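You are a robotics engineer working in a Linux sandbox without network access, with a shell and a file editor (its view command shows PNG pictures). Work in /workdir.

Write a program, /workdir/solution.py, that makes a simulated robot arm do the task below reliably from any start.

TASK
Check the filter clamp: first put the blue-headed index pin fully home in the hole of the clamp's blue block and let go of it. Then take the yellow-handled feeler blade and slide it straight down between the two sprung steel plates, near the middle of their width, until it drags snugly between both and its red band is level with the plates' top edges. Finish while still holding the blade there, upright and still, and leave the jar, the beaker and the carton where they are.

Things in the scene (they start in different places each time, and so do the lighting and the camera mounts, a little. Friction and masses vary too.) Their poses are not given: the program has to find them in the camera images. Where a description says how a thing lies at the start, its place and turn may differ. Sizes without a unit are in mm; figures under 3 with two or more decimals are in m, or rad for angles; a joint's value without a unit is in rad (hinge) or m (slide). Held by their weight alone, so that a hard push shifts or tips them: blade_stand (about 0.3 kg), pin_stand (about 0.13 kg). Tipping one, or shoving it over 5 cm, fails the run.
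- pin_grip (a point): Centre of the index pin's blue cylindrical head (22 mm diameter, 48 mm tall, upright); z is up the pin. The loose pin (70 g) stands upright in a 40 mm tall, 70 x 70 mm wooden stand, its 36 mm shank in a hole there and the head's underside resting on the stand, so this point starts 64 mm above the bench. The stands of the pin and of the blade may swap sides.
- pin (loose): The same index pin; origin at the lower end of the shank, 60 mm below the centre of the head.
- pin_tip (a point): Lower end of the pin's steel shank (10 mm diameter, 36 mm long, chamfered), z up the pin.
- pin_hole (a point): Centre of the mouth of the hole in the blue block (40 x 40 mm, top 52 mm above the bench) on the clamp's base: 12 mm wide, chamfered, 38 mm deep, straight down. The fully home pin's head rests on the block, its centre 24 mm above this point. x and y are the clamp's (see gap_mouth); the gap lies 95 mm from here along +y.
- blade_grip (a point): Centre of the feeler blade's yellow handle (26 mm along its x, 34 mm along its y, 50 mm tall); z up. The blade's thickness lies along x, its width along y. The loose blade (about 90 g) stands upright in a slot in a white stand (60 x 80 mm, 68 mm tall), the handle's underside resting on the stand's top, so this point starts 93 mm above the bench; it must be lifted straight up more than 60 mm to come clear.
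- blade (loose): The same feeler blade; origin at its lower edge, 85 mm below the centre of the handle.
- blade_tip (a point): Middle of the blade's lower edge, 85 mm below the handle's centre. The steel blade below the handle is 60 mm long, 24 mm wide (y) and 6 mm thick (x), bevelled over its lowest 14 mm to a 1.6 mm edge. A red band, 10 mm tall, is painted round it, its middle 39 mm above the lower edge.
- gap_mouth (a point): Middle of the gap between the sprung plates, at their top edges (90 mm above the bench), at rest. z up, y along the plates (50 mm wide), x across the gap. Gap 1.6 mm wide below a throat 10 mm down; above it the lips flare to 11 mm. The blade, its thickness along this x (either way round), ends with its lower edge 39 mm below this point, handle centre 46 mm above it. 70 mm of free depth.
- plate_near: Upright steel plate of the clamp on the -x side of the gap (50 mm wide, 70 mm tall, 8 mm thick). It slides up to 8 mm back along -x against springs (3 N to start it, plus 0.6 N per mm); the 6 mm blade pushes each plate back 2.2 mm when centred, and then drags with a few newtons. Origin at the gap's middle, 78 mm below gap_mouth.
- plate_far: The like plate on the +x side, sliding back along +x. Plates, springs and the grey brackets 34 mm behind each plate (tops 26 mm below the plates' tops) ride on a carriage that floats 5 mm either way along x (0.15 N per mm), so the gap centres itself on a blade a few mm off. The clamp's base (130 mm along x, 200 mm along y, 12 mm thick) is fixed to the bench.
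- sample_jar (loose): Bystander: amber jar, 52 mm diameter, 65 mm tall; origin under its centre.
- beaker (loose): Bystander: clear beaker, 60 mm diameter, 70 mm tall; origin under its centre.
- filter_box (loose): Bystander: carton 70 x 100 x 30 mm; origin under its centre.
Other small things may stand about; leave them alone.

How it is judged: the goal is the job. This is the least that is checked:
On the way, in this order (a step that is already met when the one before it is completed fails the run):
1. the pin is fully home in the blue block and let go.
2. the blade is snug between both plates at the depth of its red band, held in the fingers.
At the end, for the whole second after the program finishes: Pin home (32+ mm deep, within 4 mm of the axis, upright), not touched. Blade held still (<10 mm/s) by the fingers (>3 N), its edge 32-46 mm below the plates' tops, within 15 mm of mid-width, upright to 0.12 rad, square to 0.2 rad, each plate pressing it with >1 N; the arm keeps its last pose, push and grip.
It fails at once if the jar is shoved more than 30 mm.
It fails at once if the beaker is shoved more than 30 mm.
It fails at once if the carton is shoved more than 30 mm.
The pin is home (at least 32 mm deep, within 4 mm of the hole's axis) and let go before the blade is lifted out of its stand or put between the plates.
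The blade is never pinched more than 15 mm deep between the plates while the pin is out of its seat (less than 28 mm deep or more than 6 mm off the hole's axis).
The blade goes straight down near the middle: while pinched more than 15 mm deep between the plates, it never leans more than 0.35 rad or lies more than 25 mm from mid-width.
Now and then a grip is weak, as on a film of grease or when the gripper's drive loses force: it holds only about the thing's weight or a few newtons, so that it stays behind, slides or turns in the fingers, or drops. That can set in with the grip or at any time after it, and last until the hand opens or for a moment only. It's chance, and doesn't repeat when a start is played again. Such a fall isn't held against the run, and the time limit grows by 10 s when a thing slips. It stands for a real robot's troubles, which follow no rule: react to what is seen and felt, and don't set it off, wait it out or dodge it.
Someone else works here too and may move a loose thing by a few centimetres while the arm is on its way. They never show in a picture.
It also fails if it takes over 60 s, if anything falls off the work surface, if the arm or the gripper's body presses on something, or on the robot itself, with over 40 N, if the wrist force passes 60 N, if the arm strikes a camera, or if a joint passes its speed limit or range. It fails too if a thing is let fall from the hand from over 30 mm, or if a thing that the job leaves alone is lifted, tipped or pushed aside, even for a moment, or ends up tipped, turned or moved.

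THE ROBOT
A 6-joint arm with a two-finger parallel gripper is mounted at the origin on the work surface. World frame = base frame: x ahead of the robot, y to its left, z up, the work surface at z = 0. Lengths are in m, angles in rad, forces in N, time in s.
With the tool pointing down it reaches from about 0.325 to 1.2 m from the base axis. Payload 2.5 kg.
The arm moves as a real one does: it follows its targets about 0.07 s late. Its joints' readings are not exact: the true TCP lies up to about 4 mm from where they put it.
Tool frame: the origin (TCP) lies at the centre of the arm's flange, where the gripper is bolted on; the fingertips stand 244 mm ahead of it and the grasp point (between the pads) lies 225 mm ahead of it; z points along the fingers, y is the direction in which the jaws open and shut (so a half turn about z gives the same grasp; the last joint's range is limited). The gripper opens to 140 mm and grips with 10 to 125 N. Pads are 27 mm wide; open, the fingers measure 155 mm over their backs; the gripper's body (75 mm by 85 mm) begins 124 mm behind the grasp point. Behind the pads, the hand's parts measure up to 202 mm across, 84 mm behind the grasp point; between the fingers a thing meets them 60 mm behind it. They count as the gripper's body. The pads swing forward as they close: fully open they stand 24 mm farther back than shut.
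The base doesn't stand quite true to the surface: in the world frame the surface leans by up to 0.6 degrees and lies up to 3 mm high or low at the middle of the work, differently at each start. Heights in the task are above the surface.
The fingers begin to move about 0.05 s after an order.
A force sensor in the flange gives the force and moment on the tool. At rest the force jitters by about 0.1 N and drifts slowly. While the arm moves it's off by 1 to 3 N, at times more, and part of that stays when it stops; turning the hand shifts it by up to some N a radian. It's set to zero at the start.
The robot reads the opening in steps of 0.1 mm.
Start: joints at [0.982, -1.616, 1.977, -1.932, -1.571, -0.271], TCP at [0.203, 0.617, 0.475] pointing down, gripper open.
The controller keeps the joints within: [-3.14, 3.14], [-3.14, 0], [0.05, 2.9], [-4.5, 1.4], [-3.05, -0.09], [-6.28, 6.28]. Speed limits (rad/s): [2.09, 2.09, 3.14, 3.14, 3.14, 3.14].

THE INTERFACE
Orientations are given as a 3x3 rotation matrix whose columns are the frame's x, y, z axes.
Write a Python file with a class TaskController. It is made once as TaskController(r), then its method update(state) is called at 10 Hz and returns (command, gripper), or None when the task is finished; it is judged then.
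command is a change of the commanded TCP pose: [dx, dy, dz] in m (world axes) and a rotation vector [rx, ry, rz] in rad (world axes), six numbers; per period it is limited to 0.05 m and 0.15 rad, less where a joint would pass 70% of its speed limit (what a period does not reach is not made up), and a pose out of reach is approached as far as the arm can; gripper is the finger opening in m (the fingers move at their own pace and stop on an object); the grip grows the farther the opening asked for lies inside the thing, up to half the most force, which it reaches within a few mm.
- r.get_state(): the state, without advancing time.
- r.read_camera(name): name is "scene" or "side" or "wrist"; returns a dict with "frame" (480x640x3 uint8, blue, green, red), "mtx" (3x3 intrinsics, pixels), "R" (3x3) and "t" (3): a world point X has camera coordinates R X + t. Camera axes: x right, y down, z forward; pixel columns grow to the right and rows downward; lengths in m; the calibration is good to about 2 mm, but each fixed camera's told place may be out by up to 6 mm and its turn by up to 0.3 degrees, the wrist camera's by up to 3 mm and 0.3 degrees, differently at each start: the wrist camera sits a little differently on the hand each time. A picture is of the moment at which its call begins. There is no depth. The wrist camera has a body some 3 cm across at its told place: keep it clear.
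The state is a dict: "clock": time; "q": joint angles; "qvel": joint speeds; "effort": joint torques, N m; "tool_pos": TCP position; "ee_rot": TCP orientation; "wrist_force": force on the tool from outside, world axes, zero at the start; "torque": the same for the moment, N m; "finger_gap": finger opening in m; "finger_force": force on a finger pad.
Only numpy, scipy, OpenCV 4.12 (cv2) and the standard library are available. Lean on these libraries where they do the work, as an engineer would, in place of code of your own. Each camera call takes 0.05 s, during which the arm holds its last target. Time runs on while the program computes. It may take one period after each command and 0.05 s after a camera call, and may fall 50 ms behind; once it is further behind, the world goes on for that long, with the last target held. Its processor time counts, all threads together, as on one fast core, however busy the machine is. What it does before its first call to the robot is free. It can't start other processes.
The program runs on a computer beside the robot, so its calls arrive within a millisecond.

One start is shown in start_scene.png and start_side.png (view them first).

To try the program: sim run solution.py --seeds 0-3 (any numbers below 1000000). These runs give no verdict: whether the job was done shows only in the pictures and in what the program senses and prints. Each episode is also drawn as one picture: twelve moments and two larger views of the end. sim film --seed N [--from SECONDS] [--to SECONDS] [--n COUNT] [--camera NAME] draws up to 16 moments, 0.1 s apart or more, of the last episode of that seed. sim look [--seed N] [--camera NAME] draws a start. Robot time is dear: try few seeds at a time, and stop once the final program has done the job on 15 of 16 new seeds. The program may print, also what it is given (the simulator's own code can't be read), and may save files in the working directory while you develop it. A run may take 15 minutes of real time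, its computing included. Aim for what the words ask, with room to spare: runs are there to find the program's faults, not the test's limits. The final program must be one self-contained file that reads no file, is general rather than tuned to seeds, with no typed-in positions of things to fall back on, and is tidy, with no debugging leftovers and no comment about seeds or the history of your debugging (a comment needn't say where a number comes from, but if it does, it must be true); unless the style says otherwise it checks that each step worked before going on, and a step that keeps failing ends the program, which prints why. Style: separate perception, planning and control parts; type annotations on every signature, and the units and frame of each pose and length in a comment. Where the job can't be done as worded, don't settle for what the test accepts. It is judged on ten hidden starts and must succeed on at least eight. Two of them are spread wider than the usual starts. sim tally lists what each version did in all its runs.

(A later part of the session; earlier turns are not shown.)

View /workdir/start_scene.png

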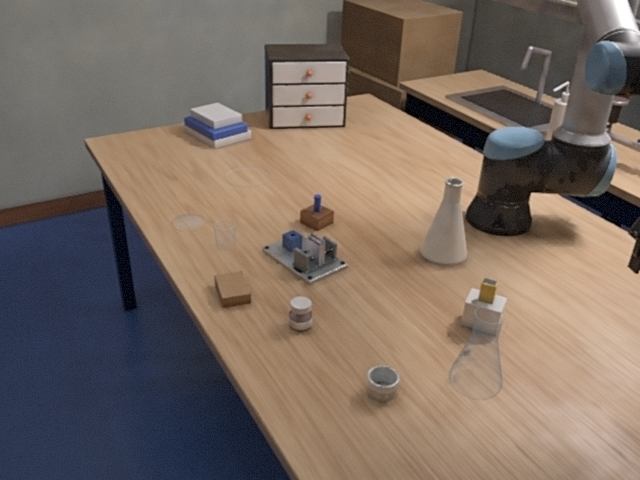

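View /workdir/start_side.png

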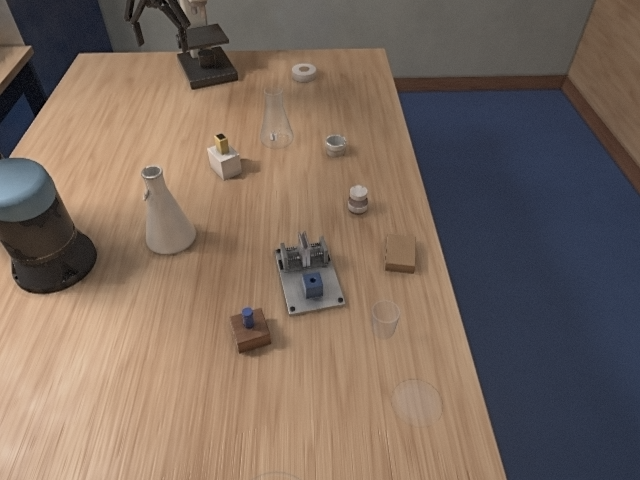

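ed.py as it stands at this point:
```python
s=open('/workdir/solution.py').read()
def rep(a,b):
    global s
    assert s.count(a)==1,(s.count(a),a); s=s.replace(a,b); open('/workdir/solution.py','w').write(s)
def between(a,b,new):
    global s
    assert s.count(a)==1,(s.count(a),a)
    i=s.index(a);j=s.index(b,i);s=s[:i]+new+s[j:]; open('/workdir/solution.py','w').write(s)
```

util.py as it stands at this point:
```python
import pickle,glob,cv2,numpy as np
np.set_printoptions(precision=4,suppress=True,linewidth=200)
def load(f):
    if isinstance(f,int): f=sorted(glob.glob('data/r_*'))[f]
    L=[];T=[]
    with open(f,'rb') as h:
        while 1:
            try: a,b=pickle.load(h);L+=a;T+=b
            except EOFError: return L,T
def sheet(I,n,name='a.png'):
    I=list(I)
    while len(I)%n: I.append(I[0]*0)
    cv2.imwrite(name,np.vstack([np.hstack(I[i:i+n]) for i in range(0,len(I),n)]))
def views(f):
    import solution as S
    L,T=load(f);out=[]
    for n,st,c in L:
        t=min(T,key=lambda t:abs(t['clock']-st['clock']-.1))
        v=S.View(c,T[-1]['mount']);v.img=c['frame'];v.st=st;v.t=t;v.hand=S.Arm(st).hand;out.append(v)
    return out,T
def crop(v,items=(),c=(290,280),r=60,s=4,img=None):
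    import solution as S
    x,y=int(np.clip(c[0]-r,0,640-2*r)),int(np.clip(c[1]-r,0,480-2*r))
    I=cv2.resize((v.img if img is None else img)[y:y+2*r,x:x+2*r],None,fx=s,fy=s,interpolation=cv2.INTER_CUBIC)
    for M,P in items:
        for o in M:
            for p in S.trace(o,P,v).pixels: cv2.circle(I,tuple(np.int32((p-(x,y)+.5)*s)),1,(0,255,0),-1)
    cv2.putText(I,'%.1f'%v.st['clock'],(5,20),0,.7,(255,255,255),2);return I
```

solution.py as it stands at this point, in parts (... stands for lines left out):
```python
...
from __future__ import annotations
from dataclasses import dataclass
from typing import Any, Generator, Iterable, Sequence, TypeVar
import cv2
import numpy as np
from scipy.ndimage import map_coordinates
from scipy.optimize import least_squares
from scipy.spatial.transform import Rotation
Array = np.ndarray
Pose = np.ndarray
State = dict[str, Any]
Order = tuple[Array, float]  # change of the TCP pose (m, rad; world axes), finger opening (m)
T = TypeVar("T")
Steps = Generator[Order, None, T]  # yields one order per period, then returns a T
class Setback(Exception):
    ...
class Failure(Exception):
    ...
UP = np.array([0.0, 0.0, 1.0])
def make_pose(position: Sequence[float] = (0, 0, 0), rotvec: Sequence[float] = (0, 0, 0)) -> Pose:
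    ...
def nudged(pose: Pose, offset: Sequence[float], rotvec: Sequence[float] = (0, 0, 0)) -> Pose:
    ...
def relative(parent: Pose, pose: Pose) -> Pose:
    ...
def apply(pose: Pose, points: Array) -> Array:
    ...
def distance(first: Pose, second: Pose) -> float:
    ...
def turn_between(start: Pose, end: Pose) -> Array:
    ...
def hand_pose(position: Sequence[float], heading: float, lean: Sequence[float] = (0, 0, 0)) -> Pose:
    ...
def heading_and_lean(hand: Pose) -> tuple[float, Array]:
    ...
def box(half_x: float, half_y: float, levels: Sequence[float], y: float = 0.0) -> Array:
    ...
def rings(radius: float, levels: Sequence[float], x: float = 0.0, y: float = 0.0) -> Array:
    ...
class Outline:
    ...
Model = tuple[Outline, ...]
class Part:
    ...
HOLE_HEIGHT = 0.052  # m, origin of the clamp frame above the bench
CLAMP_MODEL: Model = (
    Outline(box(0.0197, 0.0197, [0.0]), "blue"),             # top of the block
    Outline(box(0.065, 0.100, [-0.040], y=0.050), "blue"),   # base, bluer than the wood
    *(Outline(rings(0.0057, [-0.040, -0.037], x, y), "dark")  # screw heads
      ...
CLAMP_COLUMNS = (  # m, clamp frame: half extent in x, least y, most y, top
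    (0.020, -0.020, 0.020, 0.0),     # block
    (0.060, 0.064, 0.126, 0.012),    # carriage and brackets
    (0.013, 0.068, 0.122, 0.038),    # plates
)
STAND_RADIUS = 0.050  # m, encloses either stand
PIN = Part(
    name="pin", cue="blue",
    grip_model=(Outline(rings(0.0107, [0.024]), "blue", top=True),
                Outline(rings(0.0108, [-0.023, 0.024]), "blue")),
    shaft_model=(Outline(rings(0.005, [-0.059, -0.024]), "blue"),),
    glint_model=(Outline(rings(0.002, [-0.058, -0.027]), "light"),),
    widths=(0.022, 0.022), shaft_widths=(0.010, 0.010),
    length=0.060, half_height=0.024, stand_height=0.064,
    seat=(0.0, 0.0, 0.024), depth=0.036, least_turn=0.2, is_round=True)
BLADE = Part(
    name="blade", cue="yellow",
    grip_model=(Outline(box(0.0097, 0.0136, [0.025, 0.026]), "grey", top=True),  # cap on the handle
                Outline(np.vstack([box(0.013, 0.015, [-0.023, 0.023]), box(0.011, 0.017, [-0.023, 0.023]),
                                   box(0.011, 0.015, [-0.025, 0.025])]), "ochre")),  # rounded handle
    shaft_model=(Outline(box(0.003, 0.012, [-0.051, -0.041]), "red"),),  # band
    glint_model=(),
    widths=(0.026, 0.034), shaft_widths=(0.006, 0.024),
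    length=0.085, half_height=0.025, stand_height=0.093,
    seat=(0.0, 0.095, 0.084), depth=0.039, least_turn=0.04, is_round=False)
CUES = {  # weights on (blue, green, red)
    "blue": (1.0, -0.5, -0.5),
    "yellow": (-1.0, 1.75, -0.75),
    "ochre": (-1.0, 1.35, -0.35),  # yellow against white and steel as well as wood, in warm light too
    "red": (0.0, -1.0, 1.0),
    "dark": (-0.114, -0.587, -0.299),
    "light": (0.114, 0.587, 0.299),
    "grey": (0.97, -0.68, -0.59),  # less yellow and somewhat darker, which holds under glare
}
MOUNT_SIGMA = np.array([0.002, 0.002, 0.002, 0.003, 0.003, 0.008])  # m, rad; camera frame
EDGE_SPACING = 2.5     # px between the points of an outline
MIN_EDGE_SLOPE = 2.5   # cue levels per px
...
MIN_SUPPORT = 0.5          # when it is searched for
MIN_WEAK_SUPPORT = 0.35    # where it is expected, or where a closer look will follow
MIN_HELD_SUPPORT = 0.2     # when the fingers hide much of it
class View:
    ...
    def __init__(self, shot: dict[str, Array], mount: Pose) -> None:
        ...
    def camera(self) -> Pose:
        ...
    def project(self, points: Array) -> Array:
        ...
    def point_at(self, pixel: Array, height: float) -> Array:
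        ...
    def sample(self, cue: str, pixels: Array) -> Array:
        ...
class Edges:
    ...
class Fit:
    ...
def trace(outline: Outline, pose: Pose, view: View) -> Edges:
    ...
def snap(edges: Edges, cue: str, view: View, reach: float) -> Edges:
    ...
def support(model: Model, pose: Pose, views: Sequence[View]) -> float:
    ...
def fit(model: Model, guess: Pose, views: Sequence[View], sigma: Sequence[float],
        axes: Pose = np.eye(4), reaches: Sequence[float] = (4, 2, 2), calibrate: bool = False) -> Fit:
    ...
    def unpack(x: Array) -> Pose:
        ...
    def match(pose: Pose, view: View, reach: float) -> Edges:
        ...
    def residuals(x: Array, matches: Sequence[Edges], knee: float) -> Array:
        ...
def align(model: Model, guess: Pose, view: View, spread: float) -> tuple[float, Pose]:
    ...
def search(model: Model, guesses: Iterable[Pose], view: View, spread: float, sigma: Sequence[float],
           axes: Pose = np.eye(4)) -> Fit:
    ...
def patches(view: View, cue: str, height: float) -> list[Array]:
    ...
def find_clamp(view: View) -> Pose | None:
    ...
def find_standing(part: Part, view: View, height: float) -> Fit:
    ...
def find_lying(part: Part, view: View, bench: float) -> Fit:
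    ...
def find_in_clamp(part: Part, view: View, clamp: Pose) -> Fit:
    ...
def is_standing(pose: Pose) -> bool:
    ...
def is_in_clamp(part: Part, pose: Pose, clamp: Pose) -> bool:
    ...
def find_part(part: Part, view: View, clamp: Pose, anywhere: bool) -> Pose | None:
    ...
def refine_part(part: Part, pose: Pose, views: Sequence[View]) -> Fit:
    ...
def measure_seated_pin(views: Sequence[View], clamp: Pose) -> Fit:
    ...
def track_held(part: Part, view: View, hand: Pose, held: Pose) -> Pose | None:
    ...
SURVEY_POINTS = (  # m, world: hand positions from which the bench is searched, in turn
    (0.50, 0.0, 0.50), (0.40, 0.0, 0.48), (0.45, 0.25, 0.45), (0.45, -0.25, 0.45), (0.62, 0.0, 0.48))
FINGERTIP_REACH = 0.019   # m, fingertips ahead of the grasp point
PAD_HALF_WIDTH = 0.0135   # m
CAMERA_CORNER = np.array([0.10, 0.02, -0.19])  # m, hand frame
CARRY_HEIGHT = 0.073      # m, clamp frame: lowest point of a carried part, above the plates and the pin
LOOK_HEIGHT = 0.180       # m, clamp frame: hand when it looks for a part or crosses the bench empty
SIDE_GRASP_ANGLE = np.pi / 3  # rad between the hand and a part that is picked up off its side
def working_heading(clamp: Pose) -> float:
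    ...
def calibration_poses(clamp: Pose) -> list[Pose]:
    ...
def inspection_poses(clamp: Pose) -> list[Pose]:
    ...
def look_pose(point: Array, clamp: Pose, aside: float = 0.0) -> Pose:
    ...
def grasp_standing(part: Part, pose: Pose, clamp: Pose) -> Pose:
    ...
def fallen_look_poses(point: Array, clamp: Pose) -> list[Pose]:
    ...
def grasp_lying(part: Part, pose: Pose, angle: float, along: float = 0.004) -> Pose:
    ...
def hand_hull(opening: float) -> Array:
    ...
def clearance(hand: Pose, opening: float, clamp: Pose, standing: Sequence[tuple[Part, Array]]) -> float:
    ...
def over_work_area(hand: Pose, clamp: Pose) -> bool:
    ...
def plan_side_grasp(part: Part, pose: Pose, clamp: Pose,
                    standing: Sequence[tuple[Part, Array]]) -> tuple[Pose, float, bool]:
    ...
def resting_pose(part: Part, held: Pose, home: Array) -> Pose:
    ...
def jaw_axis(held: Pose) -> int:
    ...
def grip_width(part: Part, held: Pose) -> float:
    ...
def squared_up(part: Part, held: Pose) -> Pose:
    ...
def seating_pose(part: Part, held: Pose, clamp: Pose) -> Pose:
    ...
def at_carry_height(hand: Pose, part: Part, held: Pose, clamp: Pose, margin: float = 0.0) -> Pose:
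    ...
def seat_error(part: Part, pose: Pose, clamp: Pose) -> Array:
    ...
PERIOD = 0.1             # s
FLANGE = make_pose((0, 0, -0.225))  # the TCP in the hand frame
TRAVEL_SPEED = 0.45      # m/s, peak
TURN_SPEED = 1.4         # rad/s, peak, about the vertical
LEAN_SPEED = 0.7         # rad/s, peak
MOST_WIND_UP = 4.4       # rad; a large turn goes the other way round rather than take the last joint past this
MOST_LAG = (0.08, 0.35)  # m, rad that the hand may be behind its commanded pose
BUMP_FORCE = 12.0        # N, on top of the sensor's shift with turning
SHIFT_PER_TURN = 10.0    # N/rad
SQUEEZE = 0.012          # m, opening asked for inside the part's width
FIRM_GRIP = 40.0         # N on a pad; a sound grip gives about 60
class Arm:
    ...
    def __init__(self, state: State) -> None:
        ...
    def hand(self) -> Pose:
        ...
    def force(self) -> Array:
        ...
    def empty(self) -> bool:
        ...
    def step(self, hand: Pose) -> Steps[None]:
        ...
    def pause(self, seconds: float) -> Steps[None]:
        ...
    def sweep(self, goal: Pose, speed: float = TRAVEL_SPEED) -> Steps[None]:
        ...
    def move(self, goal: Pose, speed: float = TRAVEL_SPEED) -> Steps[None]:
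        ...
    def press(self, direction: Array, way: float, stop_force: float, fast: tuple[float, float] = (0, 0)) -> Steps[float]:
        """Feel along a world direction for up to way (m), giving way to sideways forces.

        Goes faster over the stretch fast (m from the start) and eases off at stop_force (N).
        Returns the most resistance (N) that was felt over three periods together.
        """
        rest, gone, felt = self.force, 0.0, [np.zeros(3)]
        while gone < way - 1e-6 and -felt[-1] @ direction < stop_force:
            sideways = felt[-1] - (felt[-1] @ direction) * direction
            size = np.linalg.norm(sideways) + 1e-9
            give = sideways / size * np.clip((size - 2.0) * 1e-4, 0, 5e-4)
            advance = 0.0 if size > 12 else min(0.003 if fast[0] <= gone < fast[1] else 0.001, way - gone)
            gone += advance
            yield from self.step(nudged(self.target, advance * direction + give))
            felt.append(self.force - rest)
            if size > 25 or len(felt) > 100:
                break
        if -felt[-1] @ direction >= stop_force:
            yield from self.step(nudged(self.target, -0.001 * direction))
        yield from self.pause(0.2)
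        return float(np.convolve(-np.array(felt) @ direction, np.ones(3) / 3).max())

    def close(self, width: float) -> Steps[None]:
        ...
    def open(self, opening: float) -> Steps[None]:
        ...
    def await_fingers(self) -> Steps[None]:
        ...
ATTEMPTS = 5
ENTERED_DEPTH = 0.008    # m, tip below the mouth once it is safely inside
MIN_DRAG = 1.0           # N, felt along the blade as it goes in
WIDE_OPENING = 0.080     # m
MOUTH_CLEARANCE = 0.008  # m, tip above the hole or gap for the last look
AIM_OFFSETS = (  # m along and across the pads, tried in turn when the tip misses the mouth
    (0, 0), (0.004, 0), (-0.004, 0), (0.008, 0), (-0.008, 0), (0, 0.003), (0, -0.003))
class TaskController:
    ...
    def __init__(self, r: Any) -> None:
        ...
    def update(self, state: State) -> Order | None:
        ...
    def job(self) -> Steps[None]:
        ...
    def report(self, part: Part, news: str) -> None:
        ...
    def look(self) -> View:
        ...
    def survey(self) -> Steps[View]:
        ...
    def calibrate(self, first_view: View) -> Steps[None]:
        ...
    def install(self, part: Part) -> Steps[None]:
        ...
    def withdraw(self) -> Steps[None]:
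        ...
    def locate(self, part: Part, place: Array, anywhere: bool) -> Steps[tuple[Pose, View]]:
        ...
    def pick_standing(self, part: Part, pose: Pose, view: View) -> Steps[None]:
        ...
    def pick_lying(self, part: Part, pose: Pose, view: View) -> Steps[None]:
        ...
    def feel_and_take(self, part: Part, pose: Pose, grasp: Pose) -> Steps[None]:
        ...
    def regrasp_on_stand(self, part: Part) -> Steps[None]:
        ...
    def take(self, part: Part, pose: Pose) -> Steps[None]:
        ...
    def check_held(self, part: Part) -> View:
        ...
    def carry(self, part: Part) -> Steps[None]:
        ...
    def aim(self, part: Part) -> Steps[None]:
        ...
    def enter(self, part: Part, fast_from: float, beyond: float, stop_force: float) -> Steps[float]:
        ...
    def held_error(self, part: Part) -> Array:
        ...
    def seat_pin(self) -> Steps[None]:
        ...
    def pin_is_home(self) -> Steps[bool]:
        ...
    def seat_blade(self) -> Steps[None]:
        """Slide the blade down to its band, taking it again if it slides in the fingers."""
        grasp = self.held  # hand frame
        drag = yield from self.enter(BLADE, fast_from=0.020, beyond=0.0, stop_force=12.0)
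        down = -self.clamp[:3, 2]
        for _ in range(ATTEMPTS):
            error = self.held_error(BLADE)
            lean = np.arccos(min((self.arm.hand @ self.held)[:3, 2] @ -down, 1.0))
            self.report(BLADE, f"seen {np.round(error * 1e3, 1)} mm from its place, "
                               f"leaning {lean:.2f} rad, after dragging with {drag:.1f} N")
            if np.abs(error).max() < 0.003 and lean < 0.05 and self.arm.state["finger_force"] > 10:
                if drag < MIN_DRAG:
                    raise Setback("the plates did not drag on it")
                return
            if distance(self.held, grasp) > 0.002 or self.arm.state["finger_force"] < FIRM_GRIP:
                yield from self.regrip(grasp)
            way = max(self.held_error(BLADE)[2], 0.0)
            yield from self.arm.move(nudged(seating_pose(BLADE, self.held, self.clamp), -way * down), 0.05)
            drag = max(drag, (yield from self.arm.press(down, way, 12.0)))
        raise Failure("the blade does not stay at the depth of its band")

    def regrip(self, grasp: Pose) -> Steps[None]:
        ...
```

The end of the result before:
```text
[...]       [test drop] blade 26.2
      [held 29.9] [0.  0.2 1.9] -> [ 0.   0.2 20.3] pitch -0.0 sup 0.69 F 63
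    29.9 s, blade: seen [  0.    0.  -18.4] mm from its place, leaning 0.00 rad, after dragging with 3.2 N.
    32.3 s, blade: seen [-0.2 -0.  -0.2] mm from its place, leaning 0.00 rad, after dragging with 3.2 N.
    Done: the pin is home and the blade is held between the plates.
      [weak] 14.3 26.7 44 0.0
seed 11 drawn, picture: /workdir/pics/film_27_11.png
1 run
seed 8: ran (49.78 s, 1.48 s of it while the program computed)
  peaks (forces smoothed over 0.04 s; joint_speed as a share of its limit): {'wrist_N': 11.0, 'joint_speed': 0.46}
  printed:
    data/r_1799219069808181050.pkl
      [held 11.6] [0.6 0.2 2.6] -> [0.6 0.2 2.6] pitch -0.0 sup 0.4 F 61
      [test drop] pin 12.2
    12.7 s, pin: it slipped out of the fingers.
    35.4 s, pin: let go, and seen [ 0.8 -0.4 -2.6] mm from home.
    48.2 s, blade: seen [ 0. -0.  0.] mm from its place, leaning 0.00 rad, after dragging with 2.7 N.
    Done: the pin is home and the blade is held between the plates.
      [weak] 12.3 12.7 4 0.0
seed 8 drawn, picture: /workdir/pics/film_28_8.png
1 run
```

```bash
cd /workdir; python3 - <<'E'
from ed import *
rep("min(0.003 if fast[0]","min(0.002 if fast[0]")
rep("fast_from=0.020, beyond=0.0, stop_force=12.0)","fast_from=0.020, beyond=-0.014, stop_force=12.0)")
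rep("self.arm.press(down, way, 12.0)","self.arm.press(down, way, 12.0, fast=(0, way - 0.004))")
rep('''            way = max(self.held_error(BLADE)[2], 0.0)''','''            way = max(seat_error(BLADE, self.arm.hand @ self.held, self.clamp)[2], 0.0)''')
rep('''"""Slide the blade down to its band, taking it again if it slides in the fingers."""''','''"""Slide the blade down to its band, with a look on the way; take it again if it slides in the fingers."""''')
E
python3 - <<'E'
from util import *
from solution import *
V,T=views(-1);v=[v for v in V if v.st['clock']>12.7][0];C=v.t['clamp'];F=find_lying(PIN,v,C[2,3]-.052);print('fell at',relative(C,F.pose)[:3,3],F.support)
for f in sorted(glob.glob('data/r_*'))[2:]:
    L,T=load(f);D=np.array([(.039-seat_error(BLADE,Arm(t).hand@t['held'],t['clamp'])[2],t['wrist_force'][2]) for t in T[-60:]]);D=D[(D[:,0]>-.006)&(D[:,0]<.02)]
    if len(D)>20 and T[-1]['finger_gap']>.023 and T[-1]['ee_rot'][2,2]<-.99:
        k=max(range(4,len(D)-3),key=lambda k:(D[k:,1].mean()-D[:k,1].mean())*np.sqrt(k*(len(D)-k)));print('%.1f'%(D[k-1:k+1,0].mean()*1e3),end=' ')
E
sed -n '/^# The things/,/^# Perception/p;/^def find_clamp/,$p' solution.py; awk 'length>120' solution.py
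```

```text
fell at [ 0.1176  0.0192 -0.044 ] 0.8862007168458782
10.9 10.9 9.9 9.9 10.9 7.9 9.9 10.9 10.9 9.9 -4.2 14.7 9.8 10.9 -1.1 11.9 # The things
# ======================================================================================

@dataclass(frozen=True)
class Outline:
    """A convex piece of a thing, stronger in one colour cue than what surrounds it."""
    vertices: Array      # m, the thing's frame
    cue: str
    top: bool = False    # a top face, seen only from the thing's +z side


Model = tuple[Outline, ...]


@dataclass(frozen=True)
class Part:
    """A loose thing that is to be put into the clamp."""
    name: str
    cue: str                     # colour of its grip
    grip_model: Model            # what shows wherever it is
    shaft_model: Model           # what shows only when it is out of its stand and the clamp
    glint_model: Model           # rough highlights that tell which way the shaft points
    widths: tuple[float, float]  # m, of the grip along part x and y
    shaft_widths: tuple[float, float]  # m, of the steel below the grip
    length: float                # m, centre of the grip to the tip
    half_height: float           # m, centre of the grip to either of its ends
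    stand_height: float          # m, centre of the grip above the bench when in its stand
    seat: tuple[float, ...]      # m, clamp frame: centre of the grip when in place
    depth: float                 # m, tip below the mouth of the hole or gap when in place
    least_turn: float            # rad, smallest turn on the pads that the camera can tell
    is_round: bool


HOLE_HEIGHT = 0.052  # m, origin of the clamp frame above the bench
CLAMP_MODEL: Model = (
    Outline(box(0.0197, 0.0197, [0.0]), "blue"),             # top of the block
    Outline(box(0.065, 0.100, [-0.040], y=0.050), "blue"),   # base, bluer than the wood
    *(Outline(rings(0.0057, [-0.040, -0.037], x, y), "dark")  # screw heads
      for x in (-0.055, 0.055) for y in (-0.040, 0.140)),
)
CLAMP_COLUMNS = (  # m, clamp frame: half extent in x, least y, most y, top
    (0.020, -0.020, 0.020, 0.0),     # block
    (0.060, 0.064, 0.126, 0.012),    # carriage and brackets
    (0.013, 0.068, 0.122, 0.038),    # plates
)
STAND_RADIUS = 0.050  # m, encloses either stand
PIN = Part(
    name="pin", cue="blue",
    grip_model=(Outline(rings(0.0107, [0.024]), "blue", top=True),
                Outline(rings(0.0108, [-0.023, 0.024]), "blue")),
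    shaft_model=(Outline(rings(0.005, [-0.059, -0.024]), "blue"),),
    glint_model=(Outline(rings(0.002, [-0.058, -0.027]), "light"),),
    widths=(0.022, 0.022), shaft_widths=(0.010, 0.010),
    length=0.060, half_height=0.024, stand_height=0.064,
    seat=(0.0, 0.0, 0.024), depth=0.036, least_turn=0.2, is_round=True)
BLADE = Part(
    name="blade", cue="yellow",
    grip_model=(Outline(box(0.0097, 0.0136, [0.025, 0.026]), "grey", top=True),  # cap on the handle
                Outline(np.vstack([box(0.013, 0.015, [-0.023, 0.023]), box(0.011, 0.017, [-0.023, 0.023]),
                                   box(0.011, 0.015, [-0.025, 0.025])]), "ochre")),  # rounded handle
    shaft_model=(Outline(box(0.003, 0.012, [-0.051, -0.041]), "red"),),  # band
    glint_model=(),
    widths=(0.026, 0.034), shaft_widths=(0.006, 0.024),
    length=0.085, half_height=0.025, stand_height=0.093,
    seat=(0.0, 0.095, 0.084), depth=0.039, least_turn=0.04, is_round=False)


# ======================================================================================
# Perception: known outlines are fitted to colour edges in the wrist camera's pictures
def find_clamp(view: View) -> Pose | None:
    """The clamp's pose, if the view shows it."""
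    guesses = [make_pose(centre, yaw * UP) for centre in patches(view, "blue", HOLE_HEIGHT)
               for yaw in np.arange(-np.pi, np.pi, 0.06)]
    found = search(CLAMP_MODEL, guesses, view, 2, (0.01, 0.01, 0.004, 0, 0, 0.1))
    return found.pose if found.support > MIN_SUPPORT else None


def find_standing(part: Part, view: View, height: float) -> Fit:
    """The likeliest pose of the part upright, with its centre near a world z (m)."""
    yaws = [0.0] if part.is_round else np.arange(0, np.pi, 0.2)
    guesses = [make_pose(centre - 0.015 * UP, yaw * UP)
               for centre in patches(view, part.cue, height + 0.015) for yaw in yaws]
    return search(part.grip_model, guesses, view, 12, (0.01, 0.01, 0.004, 0, 0, 0.2 * (not part.is_round)))


def find_lying(part: Part, view: View, bench: float) -> Fit:
    """The likeliest pose of the part on its side, on or near a bench at a world z (m)."""
    rolls = [0.0] if part.is_round else [0.0, np.pi / 2]
    guesses = [make_pose(centre, yaw * UP) @ make_pose(rotvec=(0, np.pi / 2, 0)) @ make_pose(rotvec=roll * UP)
               for centre in patches(view, part.cue, bench + 0.02)
               for yaw in np.arange(-np.pi, np.pi, 0.2) for roll in rolls]
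    model = part.grip_model + part.shaft_model + part.glint_model
    return search(model, guesses, view, 4, (0.01, 0.01, 0.015, 0.1, 0.1, 0.2))


def find_in_clamp(part: Part, view: View, clamp: Pose) -> Fit:
    """The likeliest pose of the part left in the clamp: the pin drops home, the blade may stick higher."""
    top = part.grip_model[:1]
    if part is PIN:
        return fit(top, clamp @ make_pose(part.seat), [view], (0.001, 0.001, 0.001, 0, 0, 0))
    guesses = [clamp @ make_pose(part.seat + rise * UP) for rise in np.arange(0, part.depth - 0.005, 0.004)]
    return search(top, guesses, view, 12, (0.003, 0.008, 0.004, 0.05, 0.02, 0.02), clamp)


def is_standing(pose: Pose) -> bool:
    """Whether a part's pose is about upright."""
    return bool(pose[2, 2] > 0.9)


def is_in_clamp(part: Part, pose: Pose, clamp: Pose) -> bool:
    """Whether a part stands over its place in the clamp."""
    return is_standing(pose) and bool(np.linalg.norm(relative(clamp, pose)[:2, 3] - part.seat[:2]) < 0.025)


def find_part(part: Part, view: View, clamp: Pose, anywhere: bool) -> Pose | None:
    """The part's pose in its stand or, with anywhere, also in the clamp or on its side."""
    bench = clamp[2, 3] - HOLE_HEIGHT
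    standing = find_standing(part, view, bench + part.stand_height)
    fits = [] if is_in_clamp(part, standing.pose, clamp) else [standing]
    if anywhere:
        fits += [find_in_clamp(part, view, clamp), find_lying(part, view, bench)]
    found = max(fits, key=lambda result: result.support, default=Fit(np.eye(4), 0.0))
    return found.pose if found.support > MIN_SUPPORT else None


def refine_part(part: Part, pose: Pose, views: Sequence[View]) -> Fit:
    """A part's pose from several views of it at rest."""
    if is_standing(pose):
        sigma = (0.01, 0.01, 0.003, 0, 0, 0.1 * (not part.is_round))
        return fit(part.grip_model, pose, views, sigma, reaches=(8, 4, 2, 2))
    sigma = (0.01, 0.01, 0.02, 0.3, 0.3, 0.1)
    return fit(part.grip_model + part.shaft_model, pose, views, sigma, reaches=(8, 4, 2, 2))


def measure_seated_pin(views: Sequence[View], clamp: Pose) -> Fit:
    """The pose of the pin in its hole, from views that are first registered on the clamp."""
    for view in views:
        seen = fit(CLAMP_MODEL, clamp, [view], (0.003, 0.003, 0, 0, 0, 0.01)).pose
        view.told = view.told @ seen @ np.linalg.inv(clamp)
    return fit(PIN.grip_model[:1], clamp @ make_pose(PIN.seat), views, (0.001, 0.001, 0.003, 0, 0, 0))


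def track_held(part: Part, view: View, hand: Pose, held: Pose) -> Pose | None:
    """The part's pose in the hand frame, given its last one.

    It is taken to have slid along its own axis, if at all, unless a clear turn on the pads
    accounts much better for the picture.
    """
    model, expected = part.grip_model, hand @ held
    slides = [expected @ make_pose(slide * UP) for slide in np.arange(-0.039, 0.04, 0.003)]
    best = search(model, slides, view, 0, (0, 0, 0.004, 0, 0, 0), expected)
    stayed = Fit(expected, support(model, expected, [view]))
    if distance(best.pose, expected) < 0.001 or best.support < stayed.support + 0.05:
        best = Fit(expected, max(best.support, stayed.support))
    turns = [nudged(pose, (0, 0, 0), turn * hand[:3, 1])
             for pose in slides[1::2] for turn in np.arange(-0.9, 0.91, 0.1)]
    turned = search(model, turns, view, 0, (0.002, 0, 0.004, 0, 0.08, 0), hand)
    clear = np.linalg.norm(turn_between(expected, turned.pose)) > part.least_turn
    if clear and turned.support > best.support + 0.15:
        best = turned
    return relative(hand, best.pose) if best.support > MIN_HELD_SUPPORT else None


# ======================================================================================
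# Planning: where the hand should be
# ======================================================================================

SURVEY_POINTS = (  # m, world: hand positions from which the bench is searched, in turn
    (0.50, 0.0, 0.50), (0.40, 0.0, 0.48), (0.45, 0.25, 0.45), (0.45, -0.25, 0.45), (0.62, 0.0, 0.48))
FINGERTIP_REACH = 0.019   # m, fingertips ahead of the grasp point
PAD_HALF_WIDTH = 0.0135   # m
CAMERA_CORNER = np.array([0.10, 0.02, -0.19])  # m, hand frame
CARRY_HEIGHT = 0.073      # m, clamp frame: lowest point of a carried part, above the plates and the pin
LOOK_HEIGHT = 0.180       # m, clamp frame: hand when it looks for a part or crosses the bench empty
SIDE_GRASP_ANGLE = np.pi / 3  # rad between the hand and a part that is picked up off its side


def working_heading(clamp: Pose) -> float:
    """Hand heading (rad) with the jaws across the gap and the camera on the block's side."""
    return float(np.arctan2(-clamp[1, 1], -clamp[0, 1]))


def calibration_poses(clamp: Pose) -> list[Pose]:
    """Hand poses a quarter turn apart from which the camera sees the whole clamp."""
    heading = working_heading(clamp)
    return [hand_pose(apply(clamp, np.array([-0.01, 0.04, 0.13])), heading + np.pi / 2),
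            hand_pose(apply(clamp, np.array([0.0, 0.11, 0.12])), heading)]


def inspection_poses(clamp: Pose) -> list[Pose]:
    """Hand poses from which the camera sees the seated pin aslant and from above."""
    return [hand_pose(apply(clamp, np.array([0.0, y, 0.11])), working_heading(clamp)) for y in (-0.03, 0.08)]


def look_pose(point: Array, clamp: Pose, aside: float = 0.0) -> Pose:
    """Hand pose with the camera over a world point (m), or some way aside of it (m)."""
    heading = working_heading(clamp)
    return hand_pose((*point[:2], clamp[2, 3] + LOOK_HEIGHT), heading) @ make_pose((-0.06, aside, 0))


def grasp_standing(part: Part, pose: Pose, clamp: Pose) -> Pose:
    """Hand pose that takes an upright part from above, the blade by its broad faces."""
    heading = working_heading(clamp)
    if not part.is_round:
        along_width = np.arctan2(pose[1, 1], pose[0, 1])
        heading += (along_width - heading + np.pi / 2) % np.pi - np.pi / 2
    return hand_pose(pose[:3, 3] + 0.003 * UP, heading)


def fallen_look_poses(point: Array, clamp: Pose) -> list[Pose]:
    """Hand poses for two more views, from different sides, of a part lying at a world point (m)."""
    above = look_pose(point, clamp)
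    return [above @ make_pose(offset) for offset in ((-0.02, -0.12, 0.06), (0.06, 0.0, 0.07))]


def grasp_lying(part: Part, pose: Pose, angle: float, along: float = 0.004) -> Pose:
    """Hand pose that takes a part off its side, with the pads' corners level with its underside.

    The hand is at an angle (rad) to the part's z axis, and along (m) that axis from its centre.
    """
    axis = pose[:3, 2]
    flat = abs(pose[2, 0]) > abs(pose[2, 1])
    across = np.cross(UP, axis) if part.is_round else pose[:3, int(flat)]
    normal = np.cross(axis, across)
    normal *= np.sign(normal[2]) / np.linalg.norm(normal)
    sin, cos = np.sin(angle), np.cos(angle)
    hand = np.eye(4)
    hand[:3, 0], hand[:3, 2] = sin * axis - cos * normal, -cos * axis - sin * normal
    hand[:3, 1] = np.cross(hand[:3, 2], hand[:3, 0])
    pad_corner = FINGERTIP_REACH * sin + PAD_HALF_WIDTH * abs(cos)  # m, below the grasp point
    hand[:3, 3] = pose[:3, 3] + along * axis + (pad_corner - part.widths[int(not flat)] / 2) * normal
    return hand


def hand_hull(opening: float) -> Array:
    """Points (m, hand frame) over the fingers, the body and the camera, at an opening (m)."""
    depths = np.arange(-FINGERTIP_REACH, 0.20, 0.008)  # m behind the grasp point
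    half_x = np.interp(depths, (0.04, 0.06, 0.115, 0.124), (PAD_HALF_WIDTH, 0.02, 0.02, 0.038))
    outer = np.interp(depths, (0.035, 0.05, 0.084, 0.14), (opening / 2 + 0.008, opening / 2 + 0.03, 0.072, 0.045))
    inner = np.where(depths < 0.06, opening / 2, 0.0)
    points = [(i * x, j * y, -depth) for depth, x, *span in zip(depths, half_x, inner, outer)
              for y in np.linspace(*span, 4) for i in (-1, 0, 1) for j in (-1, 1)]
    return np.vstack([points, CAMERA_CORNER])


def clearance(hand: Pose, opening: float, clamp: Pose, standing: Sequence[tuple[Part, Array]]) -> float:
    """Room (m) between the hand, at an opening (m), and the clamp or the stands.

    standing lists where the parts' centres (m, world) are or were when upright.
    """
    world = apply(hand, hand_hull(opening))
    x, y, z = apply(np.linalg.inv(clamp), world).T
    gaps = [np.max([abs(x) - half_x, low - y, y - high, z - top], axis=0) for half_x, low, high, top in CLAMP_COLUMNS]
    for part, centre in standing:
        radius, height = np.linalg.norm(world[:, :2] - centre[:2], axis=1), world[:, 2] - centre[2]
        if not is_in_clamp(part, make_pose(centre), clamp):
            gaps.append(np.maximum(radius - STAND_RADIUS, height + part.half_height + 0.004))
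        gaps.append(np.maximum(radius - max(part.widths) * 0.6, height - part.half_height))
    return float(np.min(gaps))


def over_work_area(hand: Pose, clamp: Pose) -> bool:
    """Whether a leaning hand keeps away from the robot's base and from the bench's unseen margins."""
    camera, middle = apply(hand, CAMERA_CORNER)[:2], apply(clamp, np.array(BLADE.seat))[:2]  # m, world
    return bool(np.linalg.norm(camera) > 0.42 and np.linalg.norm(camera - middle) < 0.36)


def plan_side_grasp(part: Part, pose: Pose, clamp: Pose,
                    standing: Sequence[tuple[Part, Array]]) -> tuple[Pose, float, bool]:
    """A free grasp of a fallen part: hand pose, opening (m), and whether it can go into the clamp so held."""
    vertical = np.arccos(pose[2, 2])  # rad, the angle at which the hand points straight down
    choices = [(min(SIDE_GRASP_ANGLE, vertical), along) for along in (0.004, 0.010)]
    choices += [(vertical + lean, along) for lean in (0, 0.25, -0.25, 0.5) for along in (0, 0.012, -0.012, 0.02)]
    choices += [(np.pi / 2, -part.half_height - beyond) for beyond in (0.020, 0.028)]  # by the shaft
    for least in (0.004, 0.001):  # m of room
        for angle, along in choices:
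            hand = grasp_lying(part, pose, angle, along)
            for spare in (0.020, 0.010):  # m, opening beyond the part's width
< truncated lines 280-524 >
..."Done: the pin is home and the blade is held between the plates.")

    def report(self, part: Part, news: str) -> None:
        """Print how a part is getting on."""
        print(f"{self.arm.state['clock']:.1f} s, {part.name}: {news}.")

    def look(self) -> View:
        """A picture from the wrist camera."""
        return View(self.robot.read_camera("wrist"), self.mount)

    def survey(self) -> Steps[View]:
        """Find the clamp and the parts from high up; returns the view that showed the clamp."""
        clamp_view = None
        for point in SURVEY_POINTS:
            yield from self.arm.move(hand_pose(point, 0.0))
            view = self.look()
            if clamp_view is None and (clamp := find_clamp(view)) is not None:
                self.clamp, clamp_view = clamp, view
            for part in (PIN, BLADE):
                found = find_standing(part, view, part.stand_height)
                if found.support > MIN_WEAK_SUPPORT and not is_in_clamp(part, found.pose, self.clamp):
                    self.homes.setdefault(part.name, found.pose[:3, 3])
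            if clamp_view is not None and len(self.homes) == 2:
                return clamp_view
        raise Failure("the clamp, the pin and the blade were not all found")

    def calibrate(self, first_view: View) -> Steps[None]:
        """Measure the clamp closely, and with it how the camera sits on the hand."""
        views = [first_view]
        self.arm.opening = WIDE_OPENING
        for pose in calibration_poses(self.clamp):
            yield from self.arm.move(pose)
            views.append(self.look())
        found = fit(CLAMP_MODEL, self.clamp, views, (0.01, 0.01, 0.005, 0.008, 0.008, 0.05),
                    reaches=(10, 5, 2, 2), calibrate=True)
        if found.support < MIN_SUPPORT:
            raise Failure("the close views of the clamp do not agree")
        self.clamp, self.mount = found.pose, first_view.mount

    def install(self, part: Part) -> Steps[None]:
        """Bring a part into the clamp, starting over after a setback."""
        place = self.homes[part.name]  # m, world: where to look for it first
        for attempt in range(ATTEMPTS):
            try:
                if not self.arm.gripping:
                    pose, view = yield from self.locate(part, place, anywhere=attempt > 0)
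                    if part is PIN and is_in_clamp(PIN, pose, self.clamp) and (yield from self.pin_is_home()):
                        return
                    yield from (self.pick_standing if is_standing(pose) else self.pick_lying)(part, pose, view)
                yield from self.carry(part)
                yield from (self.seat_pin if part is PIN else self.seat_blade)()
                return
            except Setback as reason:
                self.report(part, str(reason))
                place = self.arm.hand[:3, 3]
        raise Failure(f"the {part.name} was not in place after {ATTEMPTS} attempts")

    # ---- Picking ----

    def withdraw(self) -> Steps[None]:
        """Take the empty hand back along its fingers and up to a height where it can cross the bench."""
        if self.arm.opening < max(BLADE.widths):
            yield from self.arm.open(0.05)
        if self.arm.target[2, 2] > -0.95:
            yield from self.arm.sweep(self.arm.target @ make_pose((0, 0, -0.05)), 0.25)
        rise = self.clamp[2, 3] + 0.11 - self.arm.target[2, 3]
        if rise > 0:
            yield from self.arm.sweep(nudged(self.arm.target, rise * UP))
        self.arm.opening = WIDE_OPENING

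    def locate(self, part: Part, place: Array, anywhere: bool) -> Steps[tuple[Pose, View]]:
        """Find the part near a world place (m) or else from higher up; returns a view from above it."""
        yield from self.withdraw()
        wider = [hand_pose(point, 0.0) for point in SURVEY_POINTS]
        station = look_pose(place, self.clamp)
        for _ in range(6):
            yield from self.arm.move(station)
            view = self.look()
            pose = find_part(part, view, self.clamp, anywhere)
            if pose is None and not wider:
                break
            above = wider.pop(0) if pose is None else look_pose(pose[:3, 3], self.clamp)
            if pose is not None and distance(above, station) < 0.06:
                return pose, view
            station = above
        raise Failure(f"the {part.name} is nowhere to be seen")

    def pick_standing(self, part: Part, pose: Pose, view: View) -> Steps[None]:
        """Come down on an upright part, checking on the way that it is still where it was seen."""
        views = [view]
        for height, speed in ((0.06, TRAVEL_SPEED), (0.0, 0.15)):  # m above the grasp, m/s
            yield from self.arm.move(nudged(grasp_standing(part, pose, self.clamp), height * UP), speed)
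            views.append(self.look())
            pose = refine_part(part, pose, views).pose
            if min(support(part.grip_model, pose, [each]) for each in views) < MIN_WEAK_SUPPORT:
                raise Setback("it is no longer where it was seen")
        if not is_in_clamp(part, pose, self.clamp):
            self.homes[part.name] = pose[:3, 3]
        for _ in range(3):
            yield from self.take(part, pose)
            start, grasp = self.arm.target, self.held
            yield from self.arm.move(nudged(start, 0.015 * UP), 0.1)
            self.check_held(part)
            if distance(self.held, grasp) < 0.002 and self.arm.state["finger_force"] > FIRM_GRIP:
                return
            self.report(part, "the grip is weak; taking it again")
            yield from self.arm.move(nudged(start, min(distance(self.held, grasp), 0.015) * UP), 0.1)
            yield from self.arm.open(0.045)
            yield from self.arm.move(start, 0.1)
            pose = fit(part.grip_model, pose, [self.look()], (0.002, 0.002, 0, 0, 0, 0)).pose
        raise Setback("the grip stays weak")

    def pick_lying(self, part: Part, pose: Pose, view: View) -> Steps[None]:
        """Take a fallen part with a leaning hand, so that it can be turned upright."""
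        views = [view]
        for station in fallen_look_poses(pose[:3, 3], self.clamp):
            yield from self.arm.move(station)
            views.append(self.look())
            found = refine_part(part, pose, views)
            pose = found.pose
        if found.support < MIN_WEAK_SUPPORT:
            raise Setback("it is not clear how it lies")
        standing = [(each, self.homes[each.name]) for each in (PIN, BLADE)]
        if part is BLADE:
            standing.append((PIN, apply(self.clamp, np.array(PIN.seat))))
        grasp, self.arm.opening, final = plan_side_grasp(part, pose, self.clamp, standing)
        yield from self.arm.move(nudged(grasp, max(self.clamp[2, 3] + 0.11 - grasp[2, 3], 0.04) * UP))
        yield from self.arm.move(nudged(grasp, 0.03 * UP), 0.15)
        yield from self.feel_and_take(part, pose, grasp)
        if not final:
            yield from self.regrasp_on_stand(part)

    def feel_and_take(self, part: Part, pose: Pose, grasp: Pose) -> Steps[None]:
        """Lower the fingertips until they touch what a lying part rests on, ease up and take it."""
        way = self.arm.target[2, 3] - grasp[2, 3]
        yield from self.arm.press(-UP, way + 0.003, 4.0, fast=(0, way - 0.010))
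        if self.arm.target[2, 3] > grasp[2, 3] + 0.009:
            raise Setback("something is in the way of the fingers")
        yield from self.arm.move(nudged(self.arm.target, 0.003 * UP))
        yield from self.take(part, pose)

    def regrasp_on_stand(self, part: Part) -> Steps[None]:
        """Lay the held part on its stand, where there is room, and take it again with a leaning hand."""
        rest = resting_pose(part, self.held, self.homes[part.name])
        for hand in (self.arm.target, rest):
            yield from self.arm.move(at_carry_height(hand, part, self.held, self.clamp, margin=0.02))
        yield from self.arm.move(nudged(rest, 0.012 * UP), 0.2)
        yield from self.arm.press(-UP, 0.017, 4.0, fast=(0, 0.005))
        pose = self.arm.hand @ self.held
        yield from self.arm.open(part.widths[jaw_axis(self.held)] + 0.016)
        yield from self.arm.move(nudged(self.arm.target, 0.012 * UP))
        views = [self.look()]
        yield from self.arm.move(nudged(grasp_lying(part, pose, SIDE_GRASP_ANGLE), 0.012 * UP))
        pose = refine_part(part, pose, [*views, self.look()]).pose
        grasp = grasp_lying(part, pose, SIDE_GRASP_ANGLE)
        yield from self.arm.move(nudged(grasp, 0.008 * UP), 0.1)
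        yield from self.feel_and_take(part, pose, grasp)

    def take(self, part: Part, pose: Pose) -> Steps[None]:
        """Close the fingers on the part at its pose and measure how it then sits in them."""
        held = relative(self.arm.hand, pose)
        yield from self.arm.close(grip_width(part, held))
        hand = self.arm.hand
        held = squared_up(part, held)
        self.held = relative(hand, fit(part.grip_model, hand @ held, [self.look()],
                                       (0.002, 0.001, 0, 0, 0, 0), hand).pose)

    def check_held(self, part: Part) -> View:
        """Measure anew how the part sits in the hand; returns the view."""
        view = self.look()
        held = track_held(part, view, self.arm.hand, self.held)
        if held is None:
            raise Setback("it cannot be made out between the fingers")
        self.held = held
        return view

    # ---- Placing ----

    def carry(self, part: Part) -> Steps[None]:
        """Lift the part straight up and bring it, upright, over its place."""
        yield from self.arm.move(at_carry_height(self.arm.target, part, self.held, self.clamp), 0.3)
        self.check_held(part)
        above = at_carry_height(seating_pose(part, self.held, self.clamp), part, self.held, self.clamp)
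        level = at_carry_height(self.arm.target, part, self.held, self.clamp)
        if level[2, 3] > self.arm.target[2, 3] + 0.005:
            yield from self.arm.sweep(level)
        yield from self.arm.move(above)
        self.check_held(part)

    def aim(self, part: Part) -> Steps[None]:
        """Bring the tip just over the mouth, seeing it and the clamp in one picture."""
        lift = (part.depth + MOUTH_CLEARANCE) * self.clamp[:3, 2]
        yield from self.arm.move(nudged(seating_pose(part, self.held, self.clamp), lift), 0.2)
        view = self.check_held(part)
        leaning = self.arm.target[2, 2] > -0.9
        found = fit(CLAMP_MODEL, self.clamp, [view], (0.003, 0.003, 0.003 * leaning, 0, 0, 0.01))
        if found.support > MIN_HELD_SUPPORT:
            self.clamp = found.pose

    def enter(self, part: Part, fast_from: float, beyond: float, stop_force: float) -> Steps[float]:
        """Press the part in from over the mouth, shifting the aim until its tip has gone in.

        It goes faster once fast_from (m) deep, and up to beyond (m) past its place or until
        it meets stop_force (N). Returns the resistance (N) felt on the way.
        """
        yield from self.aim(part)
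        up, way = self.clamp[:3, 2], part.depth + MOUTH_CLEARANCE
        for along, across in AIM_OFFSETS:
            goal = seating_pose(part, self.held, self.clamp)
            shift = along * np.cross(goal[:3, 1], up) + across * goal[:3, 1]
            yield from self.arm.move(nudged(goal, way * up + shift), 0.1)
            felt = yield from self.arm.press(-up, way + beyond, stop_force, (MOUTH_CLEARANCE + fast_from, way - 0.005))
            short = self.held_error(part)[2]
            if short < part.depth - ENTERED_DEPTH:
                return felt
            self.report(part, f"it stopped {short * 1e3:.0f} mm short; aiming again")
            yield from self.arm.move(nudged(self.arm.target, (way - short) * up), 0.1)
        raise Failure(f"the {part.name} does not go into the clamp")

    def held_error(self, part: Part) -> Array:
        """Look how far (m, clamp frame) the held part's tip is from where it belongs."""
        self.check_held(part)
        return seat_error(part, self.arm.hand @ self.held, self.clamp)

    def seat_pin(self) -> Steps[None]:
        """Feel the pin down into its hole, let go, and see that it is home."""
        yield from self.enter(PIN, fast_from=0.007, beyond=0.004, stop_force=6.0)
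        yield from self.arm.open(0.05)
        if not (yield from self.pin_is_home()):
            raise Setback("it is not home")

    def pin_is_home(self) -> Steps[bool]:
        """Stand back and look whether the pin's head is down on the block."""
        yield from self.withdraw()
        views = []
        for pose in inspection_poses(self.clamp):
            yield from self.arm.move(pose)
            views.append(self.look())
        found = measure_seated_pin(views, self.clamp)
        error = seat_error(PIN, found.pose, self.clamp)
        self.report(PIN, f"let go, and seen {np.round(error * 1e3, 1)} mm from home")
        return bool(found.support > MIN_WEAK_SUPPORT and error[2] < 0.003 and np.linalg.norm(error[:2]) < 0.004)

    def seat_blade(self) -> Steps[None]:
        """Slide the blade down to its band, with a look on the way; take it again if it slides in the fingers."""
        grasp = self.held  # hand frame
        drag = yield from self.enter(BLADE, fast_from=0.020, beyond=-0.014, stop_force=12.0)
        down = -self.clamp[:3, 2]
        for _ in range(ATTEMPTS):
            error = self.held_error(BLADE)
            lean = np.arccos(min((self.arm.hand @ self.held)[:3, 2] @ -down, 1.0))
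            self.report(BLADE, f"seen {np.round(error * 1e3, 1)} mm from its place, "
                               f"leaning {lean:.2f} rad, after dragging with {drag:.1f} N")
            if np.abs(error).max() < 0.003 and lean < 0.05 and self.arm.state["finger_force"] > 10:
                if drag < MIN_DRAG:
                    raise Setback("the plates did not drag on it")
                return
            if distance(self.held, grasp) > 0.002 or self.arm.state["finger_force"] < FIRM_GRIP:
                yield from self.regrip(grasp)
            way = max(seat_error(BLADE, self.arm.hand @ self.held, self.clamp)[2], 0.0)
            yield from self.arm.move(nudged(seating_pose(BLADE, self.held, self.clamp), -way * down), 0.05)
            drag = max(drag, (yield from self.arm.press(down, way, 12.0, fast=(0, way - 0.004))))
        raise Failure("the blade does not stay at the depth of its band")

    def regrip(self, grasp: Pose) -> Steps[None]:
        """Take the blade afresh, as it was first held (hand frame), while it stands in the gap."""
        pose = self.arm.hand @ self.held
        yield from self.arm.open(grip_width(BLADE, self.held) + 0.008)
        yield from self.arm.move(nudged(self.arm.target, pose[:3, 3] - (self.arm.hand @ grasp)[:3, 3]), 0.1)
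        yield from self.take(BLADE, pose)
    def press(self, direction: Array, way: float, stop_force: float, fast: tuple[float, float] = (0, 0)) -> Steps[float]:
```

```bash
cd /workdir; python3 - <<'E'
from ed import *
between("def look_pose","def grasp_standing",'''def look_pose(point: Array, clamp: Pose) -> Pose:
    """Hand pose with the camera about over a world point (m)."""
    return hand_pose((*point[:2], clamp[2, 3] + LOOK_HEIGHT), working_heading(clamp)) @ make_pose((-0.06, 0, 0))


''')
rep("stop_force: float, fast: tuple","stop_force: float,\n              fast: tuple")
rep("m, clamp frame: hand when it looks for a part or crosses the bench empty","m above the clamp's origin: hand when it looks for a part")
rep("m, clamp frame: lowest point of a carried part, above the plates and the pin","m above the clamp's origin: lowest point of a carried part\nCROSSING_HEIGHT = 0.110   # m above the clamp's origin: least height at which the empty hand travels")
rep("rise = self.clamp[2, 3] + 0.11 -","rise = self.clamp[2, 3] + CROSSING_HEIGHT -")
rep("max(self.clamp[2, 3] + 0.11 - grasp","max(self.clamp[2, 3] + CROSSING_HEIGHT - grasp")
rep("np.array([0.0, y, 0.11])), working_heading(clamp)) for y","np.array([0.0, y, CROSSING_HEIGHT])), working_heading(clamp))\n            for y")
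E
awk 'length>120' solution.py; python3 -m pyflakes solution.py 2>&1 | head -5
cat > t18.py <<'E'
from util import *
from solution import *
for f in sorted(glob.glob('data/r_*'))[2:16]:
    V,T=views(f)
    g=[i for i,v in enumerate(V) if .023<v.st['finger_gap']<.026];p=[i for i,v in enumerate(V) if .017<v.st['finger_gap']<.022]
    if not g: continue
    o=[]
    for part,j in((PIN,p[0]),(BLADE,g[0])):
        v=V[j-3];C=v.t['clamp'];b=C[2,3]-.052
        o+=['%.2f'%F.support for F in(find_standing(part,v,b+part.stand_height),find_in_clamp(part,v,C),find_lying(part,v,b))]
        P=V[j].hand@V[j].t['held'];o+=['moved:%.2f |'%support(part.grip_model,refine_part(part,nudged(P,(.02,.01,0)),[V[j-2]]).pose,[V[j-2]])]
    v=V[2];C=V[3].t['clamp'];o+=['empty clamp %.2f %.2f'%tuple(find_in_clamp(q,v,C).support for q in(PIN,BLADE))]
    print(*o)
E
python3 t18.py; sim run solution.py --seeds 100-107
```

```text
0.84 0.00 0.31 moved:0.15 | 0.96 0.00 0.42 moved:0.18 | empty clamp 0.00 0.48
0.90 0.00 0.83 moved:0.00 | 1.00 0.00 0.51 moved:0.13 | empty clamp 0.11 0.13
0.89 0.00 0.67 moved:0.15 | 1.00 0.36 0.51 moved:0.09 | empty clamp 0.00 0.47
0.86 0.00 0.17 moved:0.00 | 0.88 0.00 0.52 moved:0.15 | empty clamp 0.00 0.50
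0.89 0.00 0.18 moved:0.00 | 0.98 0.00 0.51 moved:0.15 | empty clamp 0.20 0.50
0.89 0.00 0.20 moved:0.01 | 0.99 0.00 0.49 moved:0.17 | empty clamp 0.00 0.52
0.88 0.00 0.18 moved:0.00 | 0.94 0.00 0.53 moved:0.13 | empty clamp 0.05 0.00
0.88 0.00 0.17 moved:0.16 | 0.98 0.00 0.53 moved:0.16 | empty clamp 0.26 0.55
0.87 0.08 0.20 moved:0.16 | 0.99 0.00 0.50 moved:0.12 | empty clamp 0.00 0.41
0.91 0.00 0.19 moved:0.17 | 0.99 0.00 0.53 moved:0.16 | empty clamp 0.07 0.44
0.86 0.00 0.47 moved:0.01 | 0.99 0.00 0.53 moved:0.10 | empty clamp 0.00 0.50
seed 100: ran (35.19 s, 1.34 s of it while the program computed)
  peaks (forces smoothed over 0.04 s; joint_speed as a share of its limit): {'wrist_N': 20.25, 'joint_speed': 0.47}
  printed:
    20.6 s, pin: let go, and seen [ 0.4  0.7 -0.6] mm from home.
    32.0 s, blade: seen [ 0.1  0.  14.1] mm from its place, leaning 0.00 rad, after dragging with 3.2 N.
    33.8 s, blade: seen [ 0.1 -0.   0.1] mm from its place, leaning 0.00 rad, after dragging with 3.2 N.
    Done: the pin is home and the blade is held between the plates.
seed 101: ran (35.3 s, 1.35 s of it while the program computed)
  peaks (forces smoothed over 0.04 s; joint_speed as a share of its limit): {'wrist_N': 11.46, 'joint_speed': 0.47}
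  printed:
    21.3 s, pin: let go, and seen [ 0.5 -0.1 -0.8] mm from home.
    32.1 s, blade: seen [ 0.1 -0.1 14.1] mm from its place, leaning 0.00 rad, after dragging with 3.9 N.
    33.9 s, blade: seen [ 0. -0.  0.] mm from its place, leaning 0.00 rad, after dragging with 3.9 N.
    Done: the pin is home and the blade is held between the plates.
seed 102: ran (36.41 s, 1.41 s of it while the program computed)
  peaks (forces smoothed over 0.04 s; joint_speed as a share of its limit): {'wrist_N': 11.36, 'joint_speed': 0.49}
  printed:
    20.8 s, pin: let go, and seen [ 0.1  0.5 -1.1] mm from home.
    24.4 s, blade: the grip is weak; taking it again.
    33.2 s, blade: seen [ 0.1 -0.1 14.1] mm from its place, leaning 0.00 rad, after dragging with 3.2 N.
    35.0 s, blade: seen [0. 0. 0.] mm from its place, leaning 0.00 rad, after dragging with 3.2 N.
    Done: the pin is home and the blade is held between the plates.
seed 103: ran (33.65 s, 1.3 s of it while the program computed)
  peaks (forces smoothed over 0.04 s; joint_speed as a share of its limit): {'wrist_N': 11.52, 'joint_speed': 0.46}
  printed:
    20.1 s, pin: let go, and seen [ 0.5  1.1 -1.4] mm from home.
    30.4 s, blade: seen [ 0.1 -0.  14. ] mm from its place, leaning 0.00 rad, after dragging with 3.3 N.
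    32.2 s, blade: seen [ 0. -0.  0.] mm from its place, leaning 0.00 rad, after dragging with 3.3 N.
    Done: the pin is home and the blade is held between the plates.
seed 104: ran (34.64 s, 1.29 s of it while the program computed)
  peaks (forces smoothed over 0.04 s; joint_speed as a share of its limit): {'wrist_N': 8.02, 'joint_speed': 0.46}
  printed:
    20.2 s, pin: let go, and seen [ 0.9  0.2 -0.2] mm from home.
    31.4 s, blade: seen [ 0. -0. 14.] mm from its place, leaning 0.00 rad, after dragging with 3.0 N.
    33.2 s, blade: seen [ 0.1 -0.   0. ] mm from its place, leaning 0.00 rad, after dragging with 3.0 N.
    Done: the pin is home and the blade is held between the plates.
seed 105: ran (33.83 s, 1.28 s of it while the program computed)
  peaks (forces smoothed over 0.04 s; joint_speed as a share of its limit): {'wrist_N': 9.67, 'joint_speed': 0.47}
  printed:
    19.6 s, pin: let go, and seen [ 0.2  0.6 -1.6] mm from home.
    30.6 s, blade: seen [ 0.2 -0.1 14.1] mm from its place, leaning 0.00 rad, after dragging with 2.8 N.
    32.4 s, blade: seen [ 0. -0.  0.] mm from its place, leaning 0.00 rad, after dragging with 2.8 N.
    Done: the pin is home and the blade is held between the plates.
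seed 106: ran (34.03 s, 1.28 s of it while the program computed)
  peaks (forces smoothed over 0.04 s; joint_speed as a share of its limit): {'wrist_N': 14.82, 'joint_speed': 0.47}
  printed:
    19.9 s, pin: let go, and seen [ 0.4  0.7 -0.6] mm from home.
    30.8 s, blade: seen [-0.  0. 14.] mm from its place, leaning 0.00 rad, after dragging with 3.8 N.
    32.6 s, blade: seen [ 0.  0. -0.] mm from its place, leaning 0.00 rad, after dragging with 3.8 N.
    Done: the pin is home and the blade is held between the plates.
seed 107: ran (35.74 s, 1.34 s of it while the program computed)
  peaks (forces smoothed over 0.04 s; joint_speed as a share of its limit): {'wrist_N': 12.99, 'joint_speed': 0.46}
  printed:
    10.7 s, pin: the grip is weak; taking it again.
    22.1 s, pin: let go, and seen [ 0.1  0.6 -0.7] mm from home.
    32.6 s, blade: seen [ 0. -0. 14.] mm from its place, leaning 0.00 rad, after dragging with 3.6 N.
    34.3 s, blade: seen [ 0.  0. -0.] mm from its place, leaning 0.00 rad, after dragging with 3.6 N.
    Done: the pin is home and the blade is held between the plates.
seed 100 drawn, picture: /workdir/pics/film_36_100.png
seed 101 drawn, picture: /workdir/pics/film_36_101.png
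seed 102 drawn, picture: /workdir/pics/film_36_102.png
seed 103 drawn, picture: /workdir/pics/film_36_103.png
seed 104 drawn, picture: /workdir/pics/film_36_104.png
seed 105 drawn, picture: /workdir/pics/film_36_105.png
seed 106 drawn, picture: /workdir/pics/film_36_106.png
seed 107 drawn, picture: /workdir/pics/film_36_107.png
8 run
```

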